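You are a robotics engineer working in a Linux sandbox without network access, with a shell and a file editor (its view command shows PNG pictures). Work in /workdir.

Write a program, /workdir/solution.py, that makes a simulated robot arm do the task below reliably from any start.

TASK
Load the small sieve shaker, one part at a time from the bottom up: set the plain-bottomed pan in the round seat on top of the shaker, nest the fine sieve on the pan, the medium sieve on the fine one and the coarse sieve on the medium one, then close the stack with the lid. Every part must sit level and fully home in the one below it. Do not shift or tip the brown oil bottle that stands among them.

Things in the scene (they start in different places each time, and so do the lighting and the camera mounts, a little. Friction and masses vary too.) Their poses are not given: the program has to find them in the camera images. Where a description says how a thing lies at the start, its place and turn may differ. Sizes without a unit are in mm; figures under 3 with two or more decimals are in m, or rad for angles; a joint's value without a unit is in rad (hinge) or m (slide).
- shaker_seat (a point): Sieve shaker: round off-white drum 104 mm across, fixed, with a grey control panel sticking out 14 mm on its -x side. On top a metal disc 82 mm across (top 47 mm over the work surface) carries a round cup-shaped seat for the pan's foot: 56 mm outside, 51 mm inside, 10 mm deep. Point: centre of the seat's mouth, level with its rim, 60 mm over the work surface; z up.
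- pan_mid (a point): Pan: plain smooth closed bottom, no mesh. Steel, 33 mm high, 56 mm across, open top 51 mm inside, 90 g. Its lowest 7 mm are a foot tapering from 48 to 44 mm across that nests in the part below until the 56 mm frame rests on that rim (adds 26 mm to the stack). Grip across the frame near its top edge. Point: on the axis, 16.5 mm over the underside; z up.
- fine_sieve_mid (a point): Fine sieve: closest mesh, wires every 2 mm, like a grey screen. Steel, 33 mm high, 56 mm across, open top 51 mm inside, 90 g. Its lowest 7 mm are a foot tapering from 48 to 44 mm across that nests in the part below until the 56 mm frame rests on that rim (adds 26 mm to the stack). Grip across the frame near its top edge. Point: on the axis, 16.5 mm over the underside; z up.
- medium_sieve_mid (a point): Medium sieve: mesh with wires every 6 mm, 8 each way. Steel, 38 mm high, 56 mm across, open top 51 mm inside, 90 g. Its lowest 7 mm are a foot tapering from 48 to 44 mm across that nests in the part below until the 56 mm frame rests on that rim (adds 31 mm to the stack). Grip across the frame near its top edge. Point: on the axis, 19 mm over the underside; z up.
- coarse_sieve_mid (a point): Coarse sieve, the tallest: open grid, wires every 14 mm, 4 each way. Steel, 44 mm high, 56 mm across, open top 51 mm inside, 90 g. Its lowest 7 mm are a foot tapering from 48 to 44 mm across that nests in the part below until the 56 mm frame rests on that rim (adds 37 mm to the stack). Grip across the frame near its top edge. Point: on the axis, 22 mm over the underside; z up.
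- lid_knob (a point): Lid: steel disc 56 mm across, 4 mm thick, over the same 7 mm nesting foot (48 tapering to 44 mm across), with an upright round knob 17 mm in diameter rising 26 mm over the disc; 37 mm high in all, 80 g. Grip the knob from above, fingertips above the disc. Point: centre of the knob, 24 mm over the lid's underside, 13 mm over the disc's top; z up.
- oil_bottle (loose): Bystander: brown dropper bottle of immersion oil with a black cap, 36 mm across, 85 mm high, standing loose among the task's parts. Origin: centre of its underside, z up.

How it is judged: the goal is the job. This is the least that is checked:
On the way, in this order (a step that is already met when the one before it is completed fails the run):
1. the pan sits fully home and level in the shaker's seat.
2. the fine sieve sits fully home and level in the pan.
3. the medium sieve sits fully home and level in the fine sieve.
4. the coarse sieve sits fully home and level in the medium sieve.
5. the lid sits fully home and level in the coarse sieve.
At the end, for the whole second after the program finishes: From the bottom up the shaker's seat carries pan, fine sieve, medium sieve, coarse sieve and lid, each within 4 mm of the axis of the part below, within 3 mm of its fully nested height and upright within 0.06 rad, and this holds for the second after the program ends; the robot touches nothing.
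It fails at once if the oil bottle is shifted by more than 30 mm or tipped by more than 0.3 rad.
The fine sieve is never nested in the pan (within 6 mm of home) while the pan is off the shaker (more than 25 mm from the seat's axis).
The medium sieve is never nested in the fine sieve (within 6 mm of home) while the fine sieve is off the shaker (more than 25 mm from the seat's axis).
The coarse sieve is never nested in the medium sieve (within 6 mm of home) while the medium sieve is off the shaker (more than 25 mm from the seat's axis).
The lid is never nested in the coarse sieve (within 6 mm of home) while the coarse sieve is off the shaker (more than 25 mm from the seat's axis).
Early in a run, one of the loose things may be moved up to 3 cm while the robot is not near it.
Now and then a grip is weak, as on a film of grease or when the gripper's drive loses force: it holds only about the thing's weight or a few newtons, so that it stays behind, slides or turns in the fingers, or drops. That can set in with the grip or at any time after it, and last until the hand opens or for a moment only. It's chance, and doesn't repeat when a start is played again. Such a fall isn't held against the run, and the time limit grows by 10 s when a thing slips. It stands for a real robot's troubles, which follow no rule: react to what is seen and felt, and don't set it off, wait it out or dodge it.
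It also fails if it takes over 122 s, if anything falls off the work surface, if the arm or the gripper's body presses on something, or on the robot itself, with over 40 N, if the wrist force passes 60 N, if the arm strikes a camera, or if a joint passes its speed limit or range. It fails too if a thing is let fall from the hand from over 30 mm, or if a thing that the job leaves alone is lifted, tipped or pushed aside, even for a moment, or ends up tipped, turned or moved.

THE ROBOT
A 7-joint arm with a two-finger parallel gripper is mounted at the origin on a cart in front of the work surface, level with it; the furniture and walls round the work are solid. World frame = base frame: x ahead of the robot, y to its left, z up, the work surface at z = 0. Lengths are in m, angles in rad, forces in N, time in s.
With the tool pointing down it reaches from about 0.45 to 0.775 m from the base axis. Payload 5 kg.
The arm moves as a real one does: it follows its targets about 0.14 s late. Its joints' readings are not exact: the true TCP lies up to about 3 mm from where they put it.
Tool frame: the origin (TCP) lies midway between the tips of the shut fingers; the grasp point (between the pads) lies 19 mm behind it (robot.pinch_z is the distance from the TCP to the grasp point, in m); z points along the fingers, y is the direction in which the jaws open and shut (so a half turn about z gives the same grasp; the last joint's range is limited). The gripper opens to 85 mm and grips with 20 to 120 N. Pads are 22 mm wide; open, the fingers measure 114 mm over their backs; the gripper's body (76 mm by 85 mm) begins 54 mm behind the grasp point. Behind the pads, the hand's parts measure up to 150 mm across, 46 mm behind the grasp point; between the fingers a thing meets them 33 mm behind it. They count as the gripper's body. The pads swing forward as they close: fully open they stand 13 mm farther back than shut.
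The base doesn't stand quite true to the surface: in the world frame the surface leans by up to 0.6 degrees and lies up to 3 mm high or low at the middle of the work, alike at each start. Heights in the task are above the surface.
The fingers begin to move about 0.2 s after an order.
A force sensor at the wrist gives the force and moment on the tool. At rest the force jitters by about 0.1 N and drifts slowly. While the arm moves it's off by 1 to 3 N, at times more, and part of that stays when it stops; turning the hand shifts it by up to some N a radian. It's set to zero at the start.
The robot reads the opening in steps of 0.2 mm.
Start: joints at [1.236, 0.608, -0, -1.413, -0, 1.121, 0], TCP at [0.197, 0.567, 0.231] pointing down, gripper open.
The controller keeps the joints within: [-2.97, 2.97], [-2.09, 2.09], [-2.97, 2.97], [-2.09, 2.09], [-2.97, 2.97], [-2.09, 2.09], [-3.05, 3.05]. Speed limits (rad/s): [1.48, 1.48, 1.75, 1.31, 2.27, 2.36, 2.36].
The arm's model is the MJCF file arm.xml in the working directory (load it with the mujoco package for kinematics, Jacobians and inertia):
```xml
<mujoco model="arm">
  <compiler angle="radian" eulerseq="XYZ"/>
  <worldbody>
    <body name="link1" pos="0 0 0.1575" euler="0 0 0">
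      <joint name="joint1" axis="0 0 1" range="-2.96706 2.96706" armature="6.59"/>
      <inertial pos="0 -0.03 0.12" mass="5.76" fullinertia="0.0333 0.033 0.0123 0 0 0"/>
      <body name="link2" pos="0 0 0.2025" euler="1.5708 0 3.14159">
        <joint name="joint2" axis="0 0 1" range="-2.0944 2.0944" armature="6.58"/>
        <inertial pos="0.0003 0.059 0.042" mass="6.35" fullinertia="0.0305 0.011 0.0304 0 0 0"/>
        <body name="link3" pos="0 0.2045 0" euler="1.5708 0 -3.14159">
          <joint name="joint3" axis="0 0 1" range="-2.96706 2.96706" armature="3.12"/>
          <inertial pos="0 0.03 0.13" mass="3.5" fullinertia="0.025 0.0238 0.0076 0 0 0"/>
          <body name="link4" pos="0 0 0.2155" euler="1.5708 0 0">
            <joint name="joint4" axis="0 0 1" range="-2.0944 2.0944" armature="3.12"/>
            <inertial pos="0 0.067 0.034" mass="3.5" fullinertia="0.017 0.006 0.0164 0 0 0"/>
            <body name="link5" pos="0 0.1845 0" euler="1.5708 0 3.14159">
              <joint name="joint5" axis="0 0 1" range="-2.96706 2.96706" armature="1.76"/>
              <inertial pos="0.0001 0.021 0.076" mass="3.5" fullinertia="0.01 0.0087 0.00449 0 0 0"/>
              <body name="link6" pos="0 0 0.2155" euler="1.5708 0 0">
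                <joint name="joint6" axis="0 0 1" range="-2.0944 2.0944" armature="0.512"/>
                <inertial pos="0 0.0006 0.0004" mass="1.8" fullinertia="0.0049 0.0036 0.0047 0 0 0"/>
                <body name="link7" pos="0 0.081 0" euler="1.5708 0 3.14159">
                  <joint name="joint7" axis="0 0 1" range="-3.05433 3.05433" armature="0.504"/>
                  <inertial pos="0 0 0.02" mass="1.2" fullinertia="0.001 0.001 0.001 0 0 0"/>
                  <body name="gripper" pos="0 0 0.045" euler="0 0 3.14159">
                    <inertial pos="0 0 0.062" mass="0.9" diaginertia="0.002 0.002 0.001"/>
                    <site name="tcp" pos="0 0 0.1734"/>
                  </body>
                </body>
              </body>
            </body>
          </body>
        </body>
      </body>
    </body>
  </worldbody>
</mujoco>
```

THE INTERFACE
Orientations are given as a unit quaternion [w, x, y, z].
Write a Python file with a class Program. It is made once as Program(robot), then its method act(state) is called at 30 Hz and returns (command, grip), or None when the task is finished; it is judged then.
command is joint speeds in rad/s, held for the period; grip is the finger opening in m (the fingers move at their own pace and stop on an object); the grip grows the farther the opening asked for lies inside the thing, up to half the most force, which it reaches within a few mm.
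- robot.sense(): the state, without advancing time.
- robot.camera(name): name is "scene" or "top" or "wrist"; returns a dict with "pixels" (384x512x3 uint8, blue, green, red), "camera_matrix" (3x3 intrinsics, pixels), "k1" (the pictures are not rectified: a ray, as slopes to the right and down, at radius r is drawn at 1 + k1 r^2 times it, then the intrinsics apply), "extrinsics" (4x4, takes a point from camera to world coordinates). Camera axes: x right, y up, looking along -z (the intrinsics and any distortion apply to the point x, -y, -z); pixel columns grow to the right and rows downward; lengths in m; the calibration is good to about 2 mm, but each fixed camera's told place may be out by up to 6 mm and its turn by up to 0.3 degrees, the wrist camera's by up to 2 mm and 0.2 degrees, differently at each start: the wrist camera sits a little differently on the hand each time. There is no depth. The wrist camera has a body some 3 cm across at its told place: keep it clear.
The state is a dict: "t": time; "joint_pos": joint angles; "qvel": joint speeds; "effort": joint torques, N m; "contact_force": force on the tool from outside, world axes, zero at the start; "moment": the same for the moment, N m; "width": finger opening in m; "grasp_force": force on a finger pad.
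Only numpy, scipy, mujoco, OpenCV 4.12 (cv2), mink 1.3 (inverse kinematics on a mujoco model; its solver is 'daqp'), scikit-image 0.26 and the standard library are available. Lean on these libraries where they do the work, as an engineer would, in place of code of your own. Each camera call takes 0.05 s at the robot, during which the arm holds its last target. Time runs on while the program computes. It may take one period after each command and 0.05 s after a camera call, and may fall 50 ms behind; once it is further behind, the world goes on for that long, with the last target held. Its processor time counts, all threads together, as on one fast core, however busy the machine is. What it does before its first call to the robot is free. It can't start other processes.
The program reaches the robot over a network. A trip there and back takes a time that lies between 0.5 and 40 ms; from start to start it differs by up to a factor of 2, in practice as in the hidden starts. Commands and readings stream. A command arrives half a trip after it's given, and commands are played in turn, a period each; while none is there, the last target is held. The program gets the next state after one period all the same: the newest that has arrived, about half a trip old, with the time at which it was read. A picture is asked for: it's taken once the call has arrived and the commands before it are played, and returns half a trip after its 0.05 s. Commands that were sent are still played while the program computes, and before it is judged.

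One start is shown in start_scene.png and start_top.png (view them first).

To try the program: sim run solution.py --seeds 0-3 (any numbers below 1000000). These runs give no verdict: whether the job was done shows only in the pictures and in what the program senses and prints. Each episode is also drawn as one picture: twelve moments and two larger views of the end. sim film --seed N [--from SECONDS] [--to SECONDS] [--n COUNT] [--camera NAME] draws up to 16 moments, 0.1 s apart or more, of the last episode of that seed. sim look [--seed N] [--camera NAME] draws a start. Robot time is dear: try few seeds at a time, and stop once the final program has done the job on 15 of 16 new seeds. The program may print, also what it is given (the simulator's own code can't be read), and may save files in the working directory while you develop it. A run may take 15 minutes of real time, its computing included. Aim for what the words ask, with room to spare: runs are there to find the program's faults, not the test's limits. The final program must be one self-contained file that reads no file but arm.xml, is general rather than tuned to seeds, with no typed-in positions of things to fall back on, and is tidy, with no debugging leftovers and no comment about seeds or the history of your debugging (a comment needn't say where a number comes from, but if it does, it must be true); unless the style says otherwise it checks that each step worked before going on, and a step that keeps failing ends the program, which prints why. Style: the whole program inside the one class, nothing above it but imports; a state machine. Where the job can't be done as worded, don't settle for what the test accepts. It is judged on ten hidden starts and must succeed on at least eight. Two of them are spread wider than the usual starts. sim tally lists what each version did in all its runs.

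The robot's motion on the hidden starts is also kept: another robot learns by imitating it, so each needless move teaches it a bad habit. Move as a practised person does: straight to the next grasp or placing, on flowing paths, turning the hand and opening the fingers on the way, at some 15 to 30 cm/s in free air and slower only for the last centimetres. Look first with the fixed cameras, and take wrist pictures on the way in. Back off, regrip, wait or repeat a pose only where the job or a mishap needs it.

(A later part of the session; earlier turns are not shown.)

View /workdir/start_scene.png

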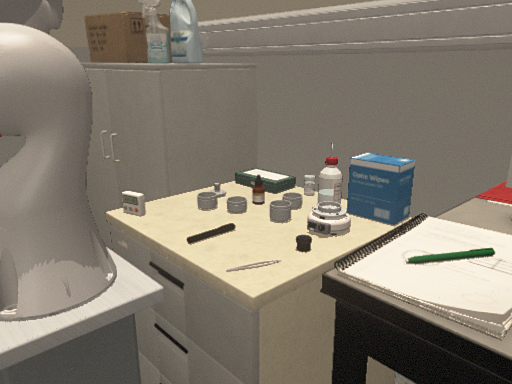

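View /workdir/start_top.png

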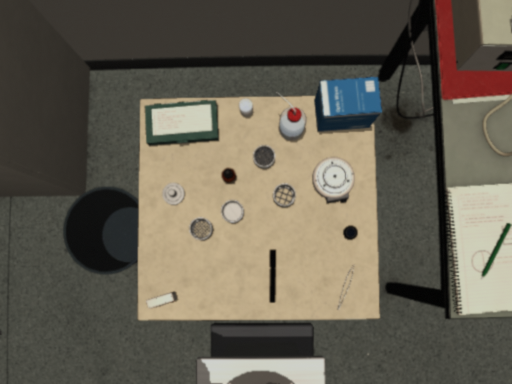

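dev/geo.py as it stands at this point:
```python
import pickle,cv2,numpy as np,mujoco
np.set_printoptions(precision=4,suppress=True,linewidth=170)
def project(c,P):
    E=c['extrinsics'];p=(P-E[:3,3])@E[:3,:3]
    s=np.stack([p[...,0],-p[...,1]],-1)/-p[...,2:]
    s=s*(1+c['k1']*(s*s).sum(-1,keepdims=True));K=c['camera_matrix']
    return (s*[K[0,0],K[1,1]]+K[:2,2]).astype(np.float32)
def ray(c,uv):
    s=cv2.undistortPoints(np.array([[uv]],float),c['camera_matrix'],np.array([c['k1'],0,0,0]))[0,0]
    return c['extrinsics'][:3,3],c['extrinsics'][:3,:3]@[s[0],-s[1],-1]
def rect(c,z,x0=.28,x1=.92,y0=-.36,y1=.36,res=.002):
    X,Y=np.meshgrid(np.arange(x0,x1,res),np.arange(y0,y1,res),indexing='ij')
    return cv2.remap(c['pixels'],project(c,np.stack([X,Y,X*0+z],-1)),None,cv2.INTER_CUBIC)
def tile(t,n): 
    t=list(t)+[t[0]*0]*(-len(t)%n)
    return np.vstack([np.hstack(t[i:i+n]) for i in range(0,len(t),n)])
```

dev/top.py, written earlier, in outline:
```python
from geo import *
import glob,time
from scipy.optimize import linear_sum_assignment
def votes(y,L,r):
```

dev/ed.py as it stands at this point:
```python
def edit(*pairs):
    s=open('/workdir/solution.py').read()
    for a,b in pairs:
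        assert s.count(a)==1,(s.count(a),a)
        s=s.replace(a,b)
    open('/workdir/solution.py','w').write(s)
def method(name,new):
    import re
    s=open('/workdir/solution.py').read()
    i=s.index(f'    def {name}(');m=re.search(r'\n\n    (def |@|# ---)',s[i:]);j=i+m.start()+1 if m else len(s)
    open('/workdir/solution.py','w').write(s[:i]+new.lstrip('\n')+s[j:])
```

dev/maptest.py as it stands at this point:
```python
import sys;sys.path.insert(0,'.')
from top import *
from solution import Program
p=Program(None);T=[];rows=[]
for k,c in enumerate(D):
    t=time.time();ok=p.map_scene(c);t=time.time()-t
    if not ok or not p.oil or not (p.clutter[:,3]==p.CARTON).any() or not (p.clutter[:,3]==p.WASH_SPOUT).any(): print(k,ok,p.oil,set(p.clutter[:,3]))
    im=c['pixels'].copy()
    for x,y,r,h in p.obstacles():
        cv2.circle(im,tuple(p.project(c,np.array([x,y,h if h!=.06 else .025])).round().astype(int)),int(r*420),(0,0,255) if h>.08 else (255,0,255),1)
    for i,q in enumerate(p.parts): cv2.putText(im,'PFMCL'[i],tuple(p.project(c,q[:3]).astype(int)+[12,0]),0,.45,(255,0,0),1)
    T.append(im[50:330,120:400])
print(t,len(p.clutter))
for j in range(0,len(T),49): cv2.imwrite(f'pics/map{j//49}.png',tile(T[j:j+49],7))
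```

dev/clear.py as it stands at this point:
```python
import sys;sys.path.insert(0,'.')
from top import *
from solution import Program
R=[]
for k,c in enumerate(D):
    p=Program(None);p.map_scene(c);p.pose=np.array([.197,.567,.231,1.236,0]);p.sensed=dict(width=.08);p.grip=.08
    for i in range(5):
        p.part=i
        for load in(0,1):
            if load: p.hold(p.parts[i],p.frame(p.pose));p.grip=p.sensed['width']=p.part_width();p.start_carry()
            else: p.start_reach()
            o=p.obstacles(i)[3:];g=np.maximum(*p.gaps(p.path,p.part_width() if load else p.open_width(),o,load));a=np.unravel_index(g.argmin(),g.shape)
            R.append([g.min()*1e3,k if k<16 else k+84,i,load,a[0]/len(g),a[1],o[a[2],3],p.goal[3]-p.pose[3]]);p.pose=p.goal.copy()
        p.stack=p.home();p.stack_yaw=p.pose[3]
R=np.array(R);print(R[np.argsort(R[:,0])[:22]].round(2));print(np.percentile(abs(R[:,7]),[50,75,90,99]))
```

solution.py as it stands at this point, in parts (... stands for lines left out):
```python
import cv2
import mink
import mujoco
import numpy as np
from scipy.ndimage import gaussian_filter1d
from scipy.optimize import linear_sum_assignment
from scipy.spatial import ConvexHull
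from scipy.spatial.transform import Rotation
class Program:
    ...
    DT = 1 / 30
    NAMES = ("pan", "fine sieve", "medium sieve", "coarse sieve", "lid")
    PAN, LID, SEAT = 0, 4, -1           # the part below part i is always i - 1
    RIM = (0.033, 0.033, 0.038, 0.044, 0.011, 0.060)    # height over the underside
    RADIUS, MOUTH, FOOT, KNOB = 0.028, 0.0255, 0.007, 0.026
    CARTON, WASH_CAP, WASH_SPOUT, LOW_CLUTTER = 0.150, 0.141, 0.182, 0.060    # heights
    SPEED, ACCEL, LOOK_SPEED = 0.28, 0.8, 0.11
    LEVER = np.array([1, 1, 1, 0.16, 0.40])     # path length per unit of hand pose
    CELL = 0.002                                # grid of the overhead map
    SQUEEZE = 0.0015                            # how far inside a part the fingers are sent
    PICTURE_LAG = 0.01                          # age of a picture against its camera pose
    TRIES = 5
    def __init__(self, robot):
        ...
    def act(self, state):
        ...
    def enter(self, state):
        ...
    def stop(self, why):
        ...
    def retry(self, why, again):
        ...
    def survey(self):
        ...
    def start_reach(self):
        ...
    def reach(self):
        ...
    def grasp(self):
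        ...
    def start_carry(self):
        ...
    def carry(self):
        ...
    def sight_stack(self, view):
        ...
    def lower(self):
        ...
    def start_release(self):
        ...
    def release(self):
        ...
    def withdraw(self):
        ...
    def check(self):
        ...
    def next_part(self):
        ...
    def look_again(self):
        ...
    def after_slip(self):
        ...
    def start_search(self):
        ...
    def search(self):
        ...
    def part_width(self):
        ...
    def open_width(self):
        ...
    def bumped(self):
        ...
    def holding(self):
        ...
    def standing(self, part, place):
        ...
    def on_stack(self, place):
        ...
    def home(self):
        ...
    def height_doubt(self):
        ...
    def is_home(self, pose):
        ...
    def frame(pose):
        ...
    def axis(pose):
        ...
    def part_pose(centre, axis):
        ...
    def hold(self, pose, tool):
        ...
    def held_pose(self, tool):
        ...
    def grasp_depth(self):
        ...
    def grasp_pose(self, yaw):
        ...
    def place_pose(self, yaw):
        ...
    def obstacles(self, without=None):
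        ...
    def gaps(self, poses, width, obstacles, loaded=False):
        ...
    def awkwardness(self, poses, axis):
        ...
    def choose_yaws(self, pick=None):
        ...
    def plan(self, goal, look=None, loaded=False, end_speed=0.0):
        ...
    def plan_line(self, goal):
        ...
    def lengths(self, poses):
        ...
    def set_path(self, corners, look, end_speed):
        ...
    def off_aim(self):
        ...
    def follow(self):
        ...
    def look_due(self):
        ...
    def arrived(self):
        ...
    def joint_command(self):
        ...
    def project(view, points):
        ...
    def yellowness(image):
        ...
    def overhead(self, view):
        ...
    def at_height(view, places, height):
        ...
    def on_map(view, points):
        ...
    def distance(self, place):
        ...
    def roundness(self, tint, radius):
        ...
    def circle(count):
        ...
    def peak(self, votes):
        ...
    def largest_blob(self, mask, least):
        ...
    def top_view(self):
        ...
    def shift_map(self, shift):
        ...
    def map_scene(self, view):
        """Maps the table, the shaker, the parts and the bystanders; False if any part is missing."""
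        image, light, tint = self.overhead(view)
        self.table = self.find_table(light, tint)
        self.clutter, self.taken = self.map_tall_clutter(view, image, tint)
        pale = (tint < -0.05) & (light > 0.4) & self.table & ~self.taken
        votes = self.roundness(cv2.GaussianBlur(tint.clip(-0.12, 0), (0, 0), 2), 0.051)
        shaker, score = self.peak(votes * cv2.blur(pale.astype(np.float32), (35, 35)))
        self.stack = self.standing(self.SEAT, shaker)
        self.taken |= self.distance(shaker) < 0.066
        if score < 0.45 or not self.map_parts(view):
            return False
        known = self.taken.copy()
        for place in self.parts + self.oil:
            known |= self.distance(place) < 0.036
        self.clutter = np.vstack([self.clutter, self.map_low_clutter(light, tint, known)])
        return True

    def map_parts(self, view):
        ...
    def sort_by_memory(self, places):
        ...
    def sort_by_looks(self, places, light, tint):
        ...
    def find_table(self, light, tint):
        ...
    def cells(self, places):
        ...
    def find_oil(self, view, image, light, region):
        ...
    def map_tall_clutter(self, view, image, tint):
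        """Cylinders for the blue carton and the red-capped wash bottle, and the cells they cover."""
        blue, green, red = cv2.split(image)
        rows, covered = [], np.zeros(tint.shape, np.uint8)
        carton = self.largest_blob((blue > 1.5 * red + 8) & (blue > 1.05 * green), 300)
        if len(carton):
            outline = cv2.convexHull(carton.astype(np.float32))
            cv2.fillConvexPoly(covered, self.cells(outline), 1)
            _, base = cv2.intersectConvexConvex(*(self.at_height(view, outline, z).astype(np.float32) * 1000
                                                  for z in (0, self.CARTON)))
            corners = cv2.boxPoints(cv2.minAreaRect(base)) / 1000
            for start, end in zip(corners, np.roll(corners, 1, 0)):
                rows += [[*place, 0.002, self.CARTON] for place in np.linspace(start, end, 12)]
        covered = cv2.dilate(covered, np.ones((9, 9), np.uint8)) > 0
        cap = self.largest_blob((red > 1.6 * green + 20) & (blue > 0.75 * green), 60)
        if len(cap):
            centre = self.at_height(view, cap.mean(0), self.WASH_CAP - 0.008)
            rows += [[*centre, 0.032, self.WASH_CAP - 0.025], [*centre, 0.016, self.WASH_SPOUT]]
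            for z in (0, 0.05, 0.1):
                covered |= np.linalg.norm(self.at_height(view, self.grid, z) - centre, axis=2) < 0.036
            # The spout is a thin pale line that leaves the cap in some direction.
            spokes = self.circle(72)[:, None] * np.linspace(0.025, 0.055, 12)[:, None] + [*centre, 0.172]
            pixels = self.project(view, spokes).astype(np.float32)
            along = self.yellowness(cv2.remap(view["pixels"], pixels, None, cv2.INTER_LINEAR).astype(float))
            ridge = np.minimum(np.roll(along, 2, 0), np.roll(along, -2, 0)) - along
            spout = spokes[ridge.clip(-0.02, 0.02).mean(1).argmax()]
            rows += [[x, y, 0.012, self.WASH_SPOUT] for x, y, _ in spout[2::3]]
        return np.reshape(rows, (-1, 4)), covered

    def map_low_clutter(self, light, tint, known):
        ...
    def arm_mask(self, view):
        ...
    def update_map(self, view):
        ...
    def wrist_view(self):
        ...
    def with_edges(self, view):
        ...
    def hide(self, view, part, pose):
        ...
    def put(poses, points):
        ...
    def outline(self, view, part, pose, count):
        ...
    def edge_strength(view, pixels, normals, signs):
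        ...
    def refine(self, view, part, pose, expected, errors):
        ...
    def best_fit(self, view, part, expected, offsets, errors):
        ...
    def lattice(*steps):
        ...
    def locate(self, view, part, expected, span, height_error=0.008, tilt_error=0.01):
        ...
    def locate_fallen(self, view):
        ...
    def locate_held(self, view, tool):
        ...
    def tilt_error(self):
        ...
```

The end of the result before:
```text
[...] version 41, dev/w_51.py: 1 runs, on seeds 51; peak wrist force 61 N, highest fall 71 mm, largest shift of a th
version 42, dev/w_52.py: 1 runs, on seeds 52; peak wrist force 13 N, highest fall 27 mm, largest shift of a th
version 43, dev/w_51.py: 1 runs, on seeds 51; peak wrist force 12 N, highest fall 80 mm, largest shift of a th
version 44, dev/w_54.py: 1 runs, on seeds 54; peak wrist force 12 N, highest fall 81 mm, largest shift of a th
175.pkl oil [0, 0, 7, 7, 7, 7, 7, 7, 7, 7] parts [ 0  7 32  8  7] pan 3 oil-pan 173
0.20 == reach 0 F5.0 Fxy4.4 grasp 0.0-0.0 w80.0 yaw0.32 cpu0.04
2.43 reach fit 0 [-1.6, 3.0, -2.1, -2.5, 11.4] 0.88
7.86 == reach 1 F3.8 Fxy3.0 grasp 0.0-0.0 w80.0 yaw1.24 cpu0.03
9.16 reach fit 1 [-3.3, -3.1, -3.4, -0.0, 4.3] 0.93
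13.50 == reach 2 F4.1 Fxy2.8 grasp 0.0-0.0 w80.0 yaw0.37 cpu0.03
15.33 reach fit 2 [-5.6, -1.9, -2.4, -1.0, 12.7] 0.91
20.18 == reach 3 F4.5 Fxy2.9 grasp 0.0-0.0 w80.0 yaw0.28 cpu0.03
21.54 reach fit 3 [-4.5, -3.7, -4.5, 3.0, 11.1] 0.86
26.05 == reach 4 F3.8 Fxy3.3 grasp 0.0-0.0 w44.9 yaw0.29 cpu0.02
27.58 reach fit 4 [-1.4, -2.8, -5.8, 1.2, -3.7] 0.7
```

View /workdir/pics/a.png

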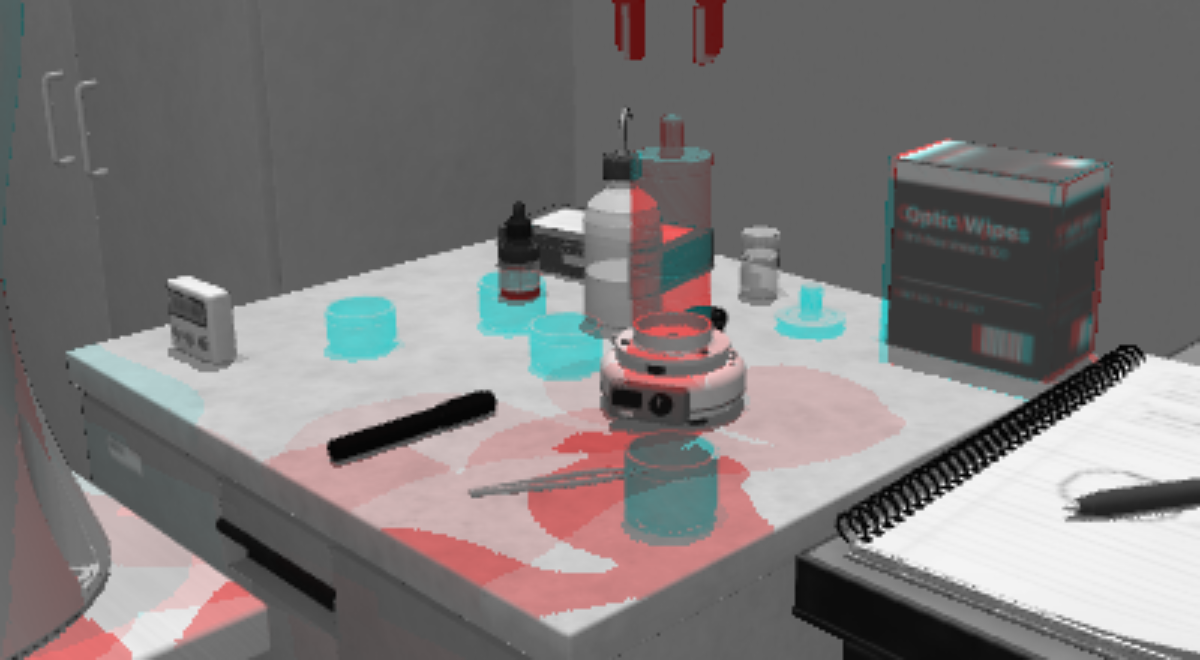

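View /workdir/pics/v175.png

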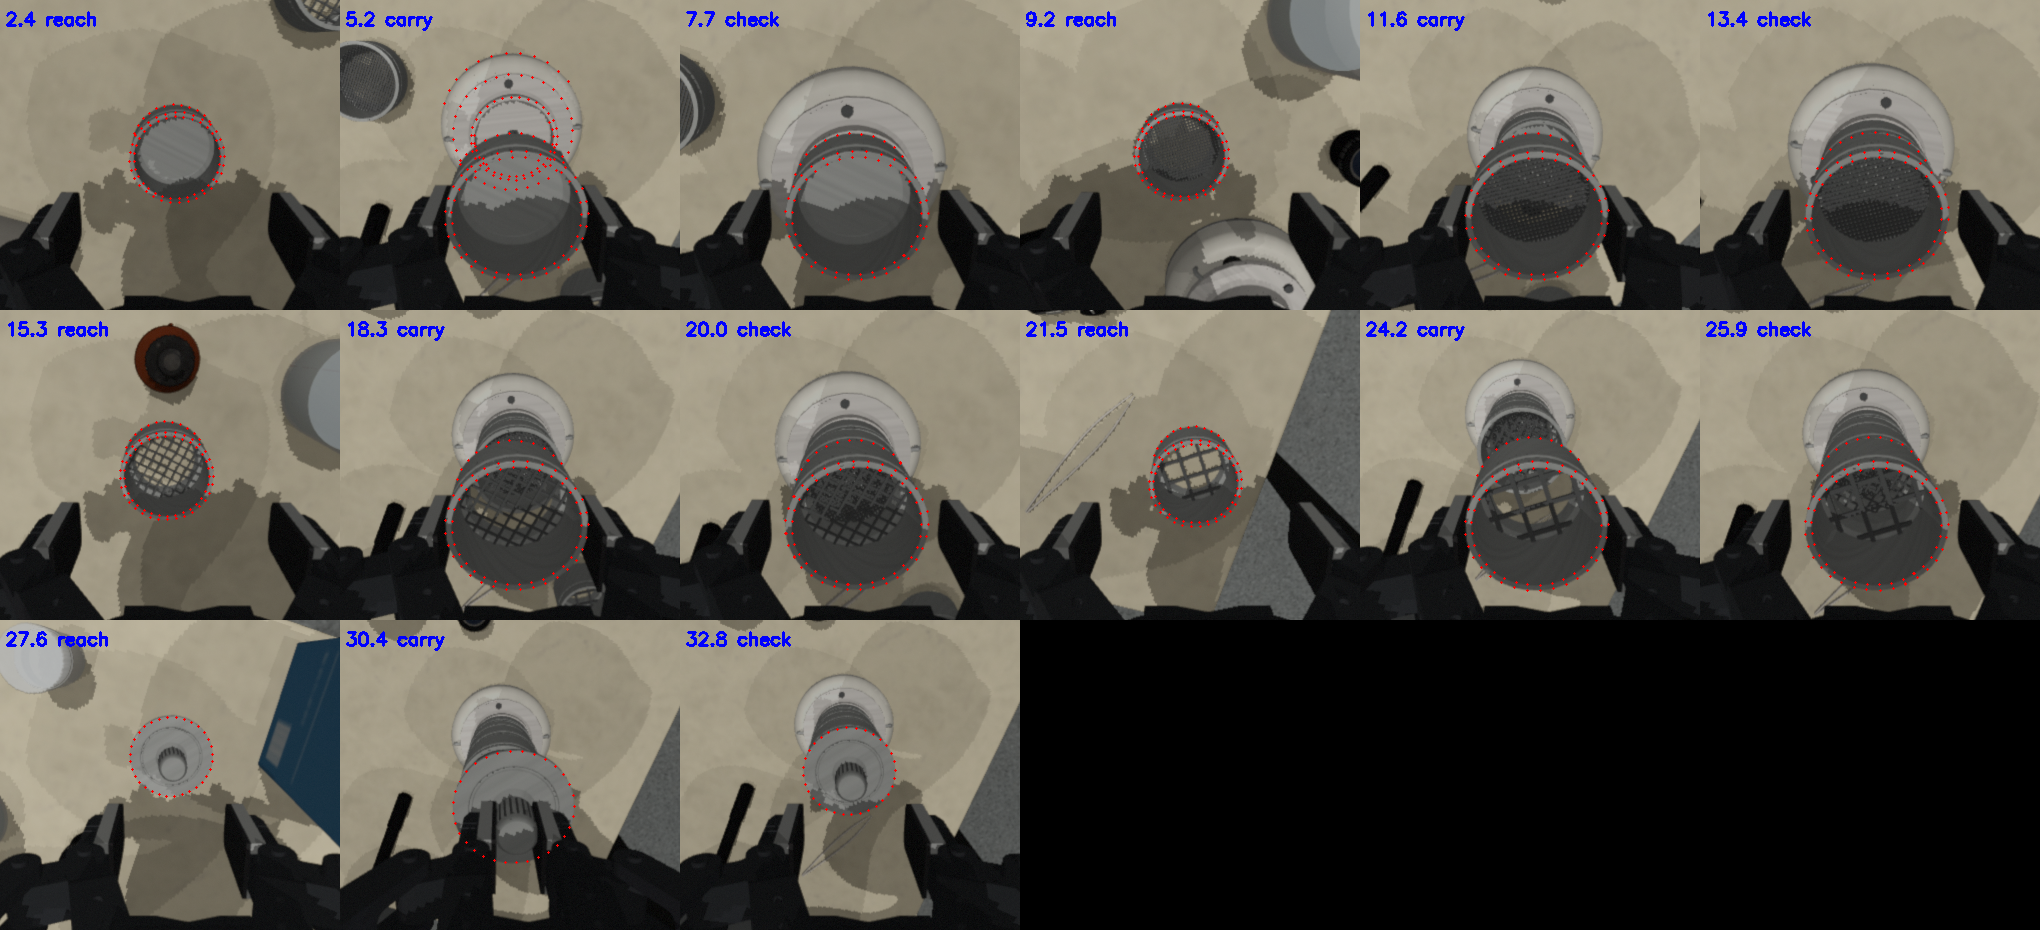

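```bash
cd /workdir; p=$(sim film --seed 175 --from 27.4 --to 29.6 --n 12 --camera scene | grep -o '/workdir.*png'); cat > dev/k.py <<E
import sys;sys.path.insert(0,'.')
from geo import *
from solution import Program
import glob
im=cv2.imread('$p');print(im.shape);n=4 if im.shape[0]<800 else 3;w=1200//n;h=w*3//4
cv2.imwrite('pics/b.png',tile([cv2.resize(im[i*h+h//5:i*h+h*2//3,j*w+w*2//5:j*w+w*17//20],(480,375),interpolation=2) for i in range(12//n) for j in range(n)],4))
d=pickle.load(open('data/run_175.pkl','rb'));p=Program(None);c=d['T'][0];p.map_scene(c);print([e for e in d['ev'] if 'fit -1' in e])
C=p.clutter[p.clutter[:,3]==.15];print(C[::12]);L=d['L'];L=L[(L[:,0]>27)&(L[:,0]<30)]
print(L[::5,2:6]);print(np.maximum(*p.gaps(L[::5,2:7],.045,C)).min(2).round(3))
v=[v for v in d['V'] if 27<v['t']<28][0];T=[]
for u,k in((c,4),(v,2)):
    im=cv2.resize(u['pixels'],None,fx=k,fy=k,interpolation=2)
    for z in(0,.148):
        for q in p.project(u,np.c_[C[:,:2],C[:,0]*0+z]): cv2.circle(im,tuple((q*k+k/2).astype(int)),2,(0,0,255),-1)
    T.append(im[:768,-1024:])
cv2.imwrite('pics/a.png',np.hstack(T))
R=[]
for f in glob.glob('data/run_*.pkl'):
    d=pickle.load(open(f,'rb'));p=Program(None);p.map_scene(d['T'][0]);S=[v for v in d['V'] if v['part']==-1 and v['fit'][1]>.4]
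    P={v['part']:v['fit'][0][:2]-p.parts[v['part']][:2] for v in d['V'][::-1] if v['state']=='reach'}
    if len(P)==5 and S: m=np.median(list(P.values()),0);R.append([*m,*(S[0]['fit'][0][:2]-p.stack[:2]-m)])
R=np.array(R)*1e3;print(R.mean(0),R.std(0),abs(R).max(0))
E
python dev/k.py
```

View /workdir/pics/a.png

View /workdir/pics/b.png

```text
(675, 1200, 3)
['5.25 carry fit -1 [3.9, 6.7, -2.0, 2.4, 10.1] 0.73']
[[ 0.7532 -0.1927  0.002   0.15  ]
 [ 0.7596 -0.2912  0.002   0.15  ]
 [ 0.8103 -0.2879  0.002   0.15  ]
 [ 0.8039 -0.1894  0.002   0.15  ]]
[[ 0.6382 -0.0983  0.162   0.3055]
 [ 0.6713 -0.0931  0.1294  0.3   ]
 [ 0.6954 -0.0894  0.0991  0.296 ]
 [ 0.7029 -0.0882  0.0742  0.2947]
 [ 0.7032 -0.0895  0.0536  0.2945]
 [ 0.7027 -0.0905  0.0332  0.2945]
 [ 0.7026 -0.0907  0.0165  0.2945]
 [ 0.7026 -0.0908  0.0102  0.2945]
 [ 0.7026 -0.0908  0.0117  0.2945]
 [ 0.7026 -0.0908  0.0132  0.2945]
 [ 0.7025 -0.0908  0.0266  0.2945]
 [ 0.6998 -0.0912  0.062   0.295 ]
 [ 0.6882 -0.0929  0.107   0.2969]
 [ 0.6638 -0.0966  0.1465  0.301 ]
 [ 0.6345 -0.101   0.1825  0.306 ]
 [ 0.6042 -0.1055  0.2174  0.3111]
 [ 0.5713 -0.1104  0.2391  0.3166]]
[[0.109 0.097 0.077 0.09  0.134 0.182]
 [0.088 0.076 0.051 0.075 0.101 0.149]
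 [0.077 0.067 0.039 0.071 0.089 0.119]
 [0.075 0.066 0.038 0.07  0.089 0.094]
 [0.074 0.065 0.036 0.068 0.087 0.074]
 [0.073 0.064 0.035 0.067 0.086 0.06 ]
 [0.073 0.064 0.035 0.067 0.086 0.06 ]
 [0.073 0.064 0.035 0.067 0.086 0.06 ]
 [0.073 0.064 0.035 0.067 0.086 0.06 ]
 [0.073 0.064 0.035 0.067 0.086 0.06 ]
 [0.073 0.064 0.035 0.067 0.086 0.06 ]
 [0.074 0.064 0.036 0.068 0.086 0.082]
 [0.078 0.067 0.04  0.069 0.087 0.127]
 [0.09  0.079 0.055 0.076 0.118 0.166]
 [0.111 0.099 0.088 0.106 0.155 0.203]
 [0.136 0.124 0.122 0.14  0.189 0.237]
 [0.165 0.153 0.144 0.162 0.211 0.259]]
[-0.992   0.8523  3.1067 -0.4206] [4.6559 4.5867 2.416  1.805 ] [ 8.9488 11.8764  7.8058  4.9205]
```

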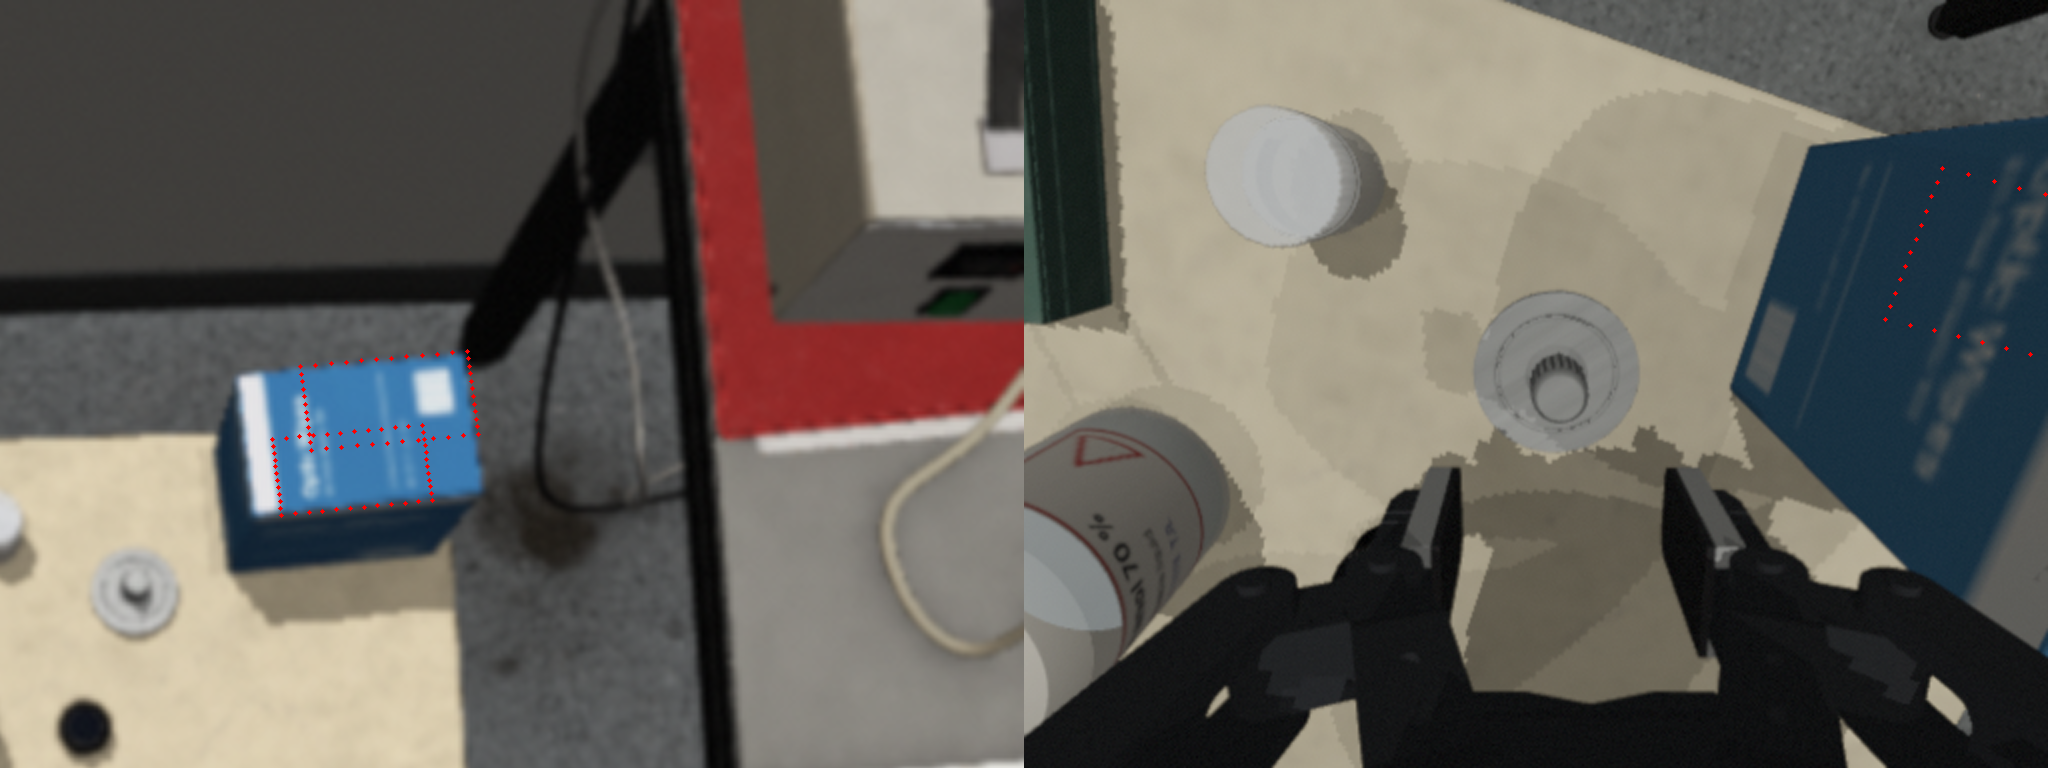

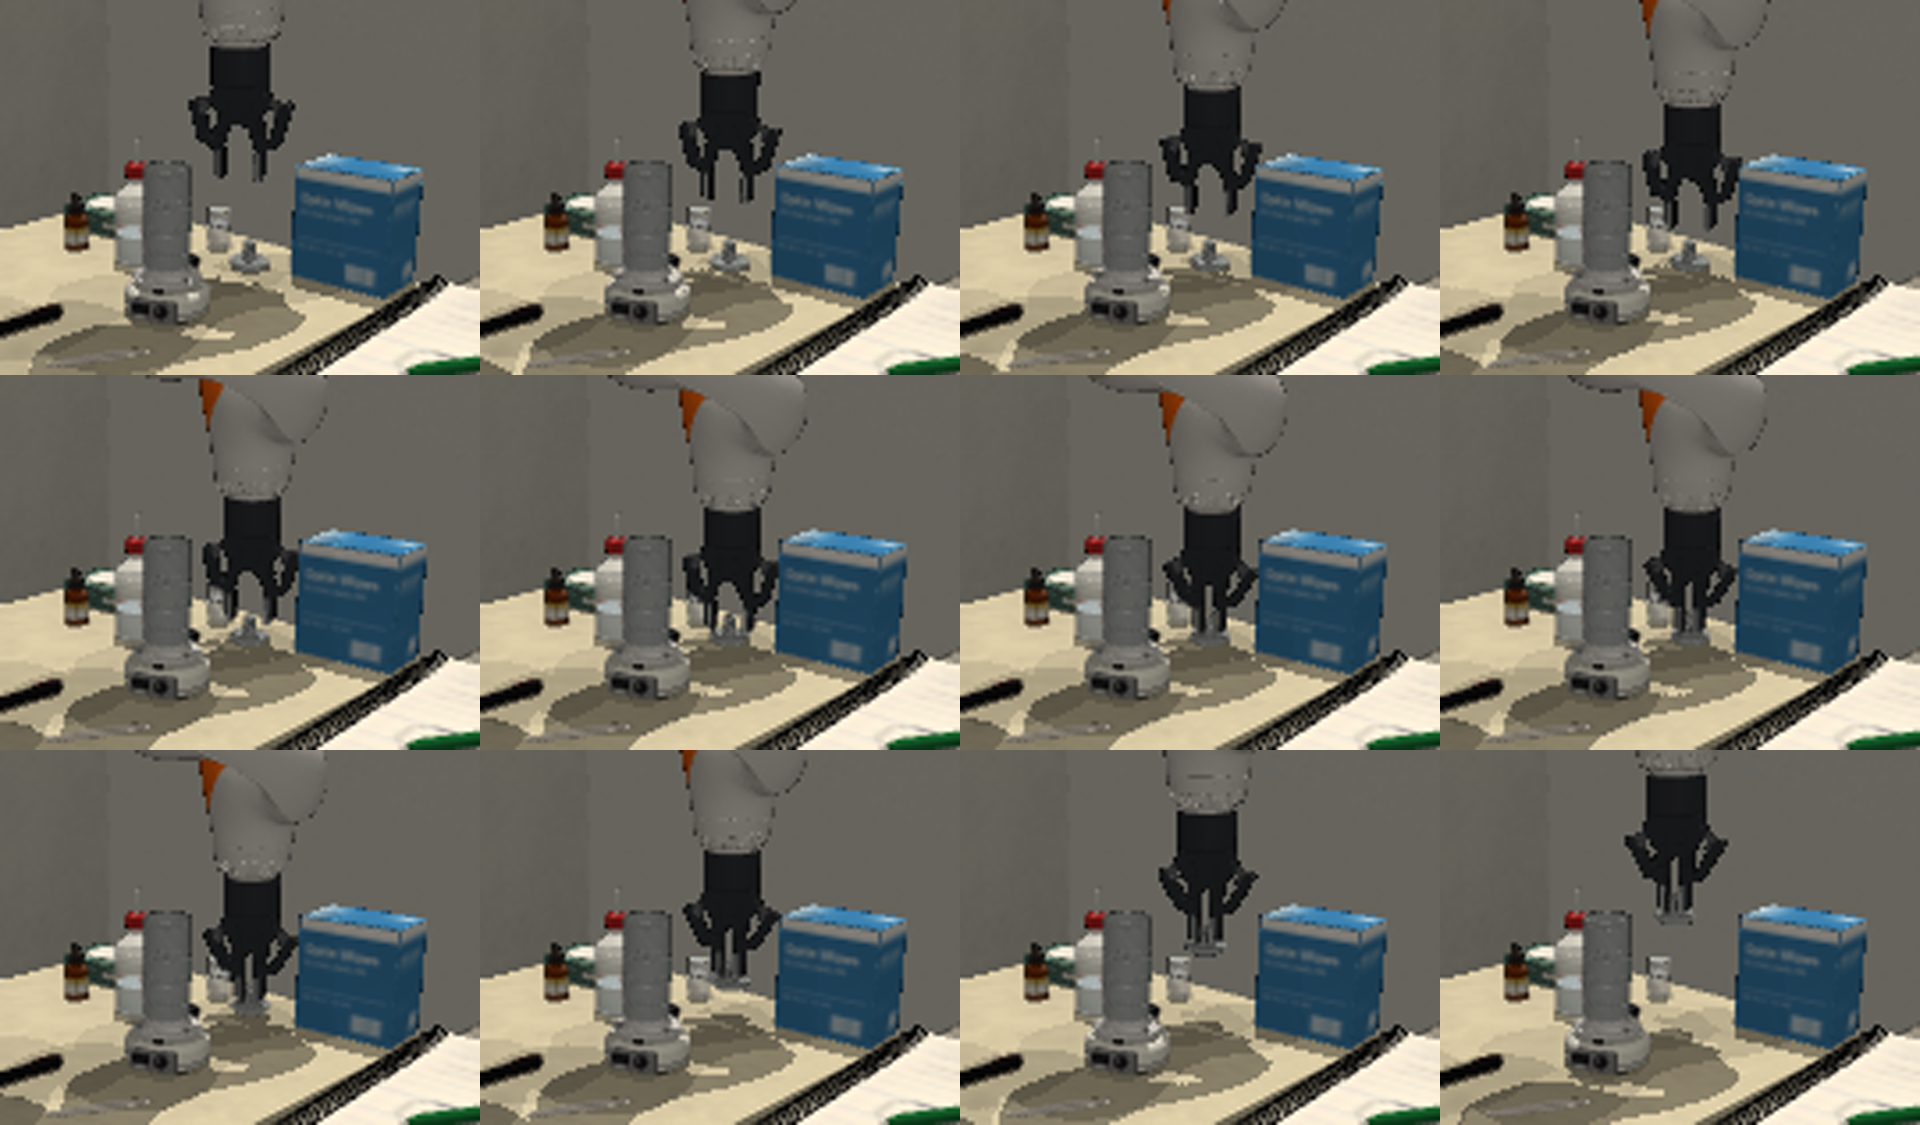

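```bash
cd /workdir; cat > dev/carton.py <<'E'
import sys;sys.path.insert(0,'.')
from top import *
from solution import Program
R=[];T=[]
for k,c in enumerate(D):
    p=Program(None);p.map_scene(c);C=p.clutter[p.clutter[:,3]==.15];q=C[::12,:2];W=p.clutter[p.clutter[:,3]==.182];d=W[-1]-W[0]
    R.append([*sorted([np.linalg.norm(q[0]-q[1]),np.linalg.norm(q[1]-q[2])]),np.arctan2(d[1],d[0])])
    im=cv2.resize(c['pixels'],None,fx=2,fy=2)
    for z in(0,.148):
        for u in p.project(c,np.c_[C[:,:2],C[:,0]*0+z]): cv2.circle(im,tuple((u*2+1).astype(int)),1,(0,0,255),-1)
    for u in p.project(c,np.vstack([p.circle(20)*.032+[*W[0,:2],0],W[:,[0,1,3]]])): cv2.circle(im,tuple((u*2+1).astype(int)),1,(255,0,255),-1)
    T.append(im[90:370,420:810])
R=np.array(R);print(np.percentile(R,[0,1,5,50,95,99,100],axis=0).T,(R[:,0]<.075).sum())
o=np.r_[np.argsort(R[:,0]*R[:,1])[:10],np.argsort(R[:,0]*R[:,1])[-10:],np.argsort(-abs(R[:,2]-.7))[:10]];cv2.imwrite('pics/a.png',tile([T[i] for i in o],5))
E
python dev/carton.py; cd dev; python - <<'E'
from ed import *
edit(('''        carton = self.largest_blob((blue > 1.5 * red + 8) & (blue > 1.05 * green), 300)
''','''        faces = ((blue > 1.3 * red + 8) & (blue > 1.05 * green) & (tint < -0.38)).astype(np.uint8)
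        faces = cv2.morphologyEx(faces, cv2.MORPH_OPEN, np.ones((3, 3)))
        # White bands part the carton's blue faces; closing joins them.
        carton = self.largest_blob(cv2.morphologyEx(faces, cv2.MORPH_CLOSE, np.ones((15, 15))), 300)
'''),
("        self.stack = self.standing(self.SEAT, shaker)\n","        self.stack = self.standing(self.SEAT, shaker + [0.003, 0])      # the panel draws the peak its way\n"))
E
cd ..; python dev/carton.py; python dev/maptest.py; sed -i 's/k if k<16 else k+84/k if k<16 else k+84 if k<96 else k+104/' dev/clear.py; echo 'C=R[(R[:,6]==.15)&(R[:,3]==0)];print(C[np.argsort(C[:,0])[:8]].round(2))' >> dev/clear.py; python dev/clear.py
```

View /workdir/pics/a.png

```text
[[ 0.0407  0.0423  0.0443  0.0489  0.0572  0.082   0.0836]
 [ 0.0843  0.086   0.0907  0.095   0.1053  0.1304  0.1315]
 [-1.7453 -1.6624 -0.2618  0.6109  0.9817  1.5708  2.8798]] 190
[[ 0.048   0.0552  0.0749  0.0824  0.0863  0.0874  0.089 ]
 [ 0.0864  0.0917  0.0952  0.1296  0.1347  0.1357  0.1358]
 [-1.7453 -1.6624 -0.2618  0.6109  0.9817  1.5708  2.8798]] 12
0.0621187686920166 224
[[ -1.76 264.     3.     1.     0.     2.     0.15  -0.04]
 [ -1.76 264.     3.     0.     0.82   2.     0.15   0.32]
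 [ -1.35 114.     0.     1.     0.     2.     0.18  -0.26]
 [ -1.35 114.     0.     0.     0.89   2.     0.18  -0.31]
 [ -1.   275.     1.     1.     0.     3.     0.08  -0.05]
 [ -1.   275.     1.     0.     0.99   3.     0.08  -0.09]
 [ -0.56 228.     1.     1.     0.     3.     0.12  -1.44]
 [ -0.56 228.     1.     0.     0.94   3.     0.12   1.72]
 [  0.34 259.     1.     0.     0.92   3.     0.12  -0.23]
 [  0.34 259.     1.     1.     0.     3.     0.12   0.23]
 [  0.85 216.     3.     1.     0.     4.     0.18   0.03]
 [  0.85 216.     3.     0.     0.92   4.     0.18  -0.17]
 [  0.99 161.     1.     0.     0.85   2.     0.15  -0.06]
 [  0.99 161.     1.     1.     0.     2.     0.15  -0.08]
 [  1.5  127.     4.     1.     0.     2.     0.15  -0.  ]
 [  1.5  127.     4.     0.     0.81   2.     0.15   0.14]
 [  3.03 205.     3.     1.     0.23   2.     0.15   0.02]
 [  3.03 205.     3.     0.     0.77   2.     0.15   0.12]
 [  3.35 230.     1.     1.     0.     3.     0.08   0.66]
 [  3.35 230.     1.     0.     0.99   3.     0.08  -0.94]
 [  3.86 249.     2.     1.     0.     3.     0.12  -0.84]
 [  3.86 249.     2.     0.     0.95   3.     0.12   1.12]]
[0.1477 0.6034 1.0328 2.9226]
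[[ -1.76 264.     3.     0.     0.82   2.     0.15   0.32]
 [  0.99 161.     1.     0.     0.85   2.     0.15  -0.06]
 [  1.5  127.     4.     0.     0.81   2.     0.15   0.14]
 [  3.03 205.     3.     0.     0.77   2.     0.15   0.12]
 [  5.53 133.     3.     0.     0.86   2.     0.15   0.42]
 [  7.08 237.     4.     0.     0.86   3.     0.15   1.44]
 [  7.18 263.     1.     0.     0.82   2.     0.15   0.18]
 [  7.53 101.     1.     0.     0.85   3.     0.15   1.18]]
```

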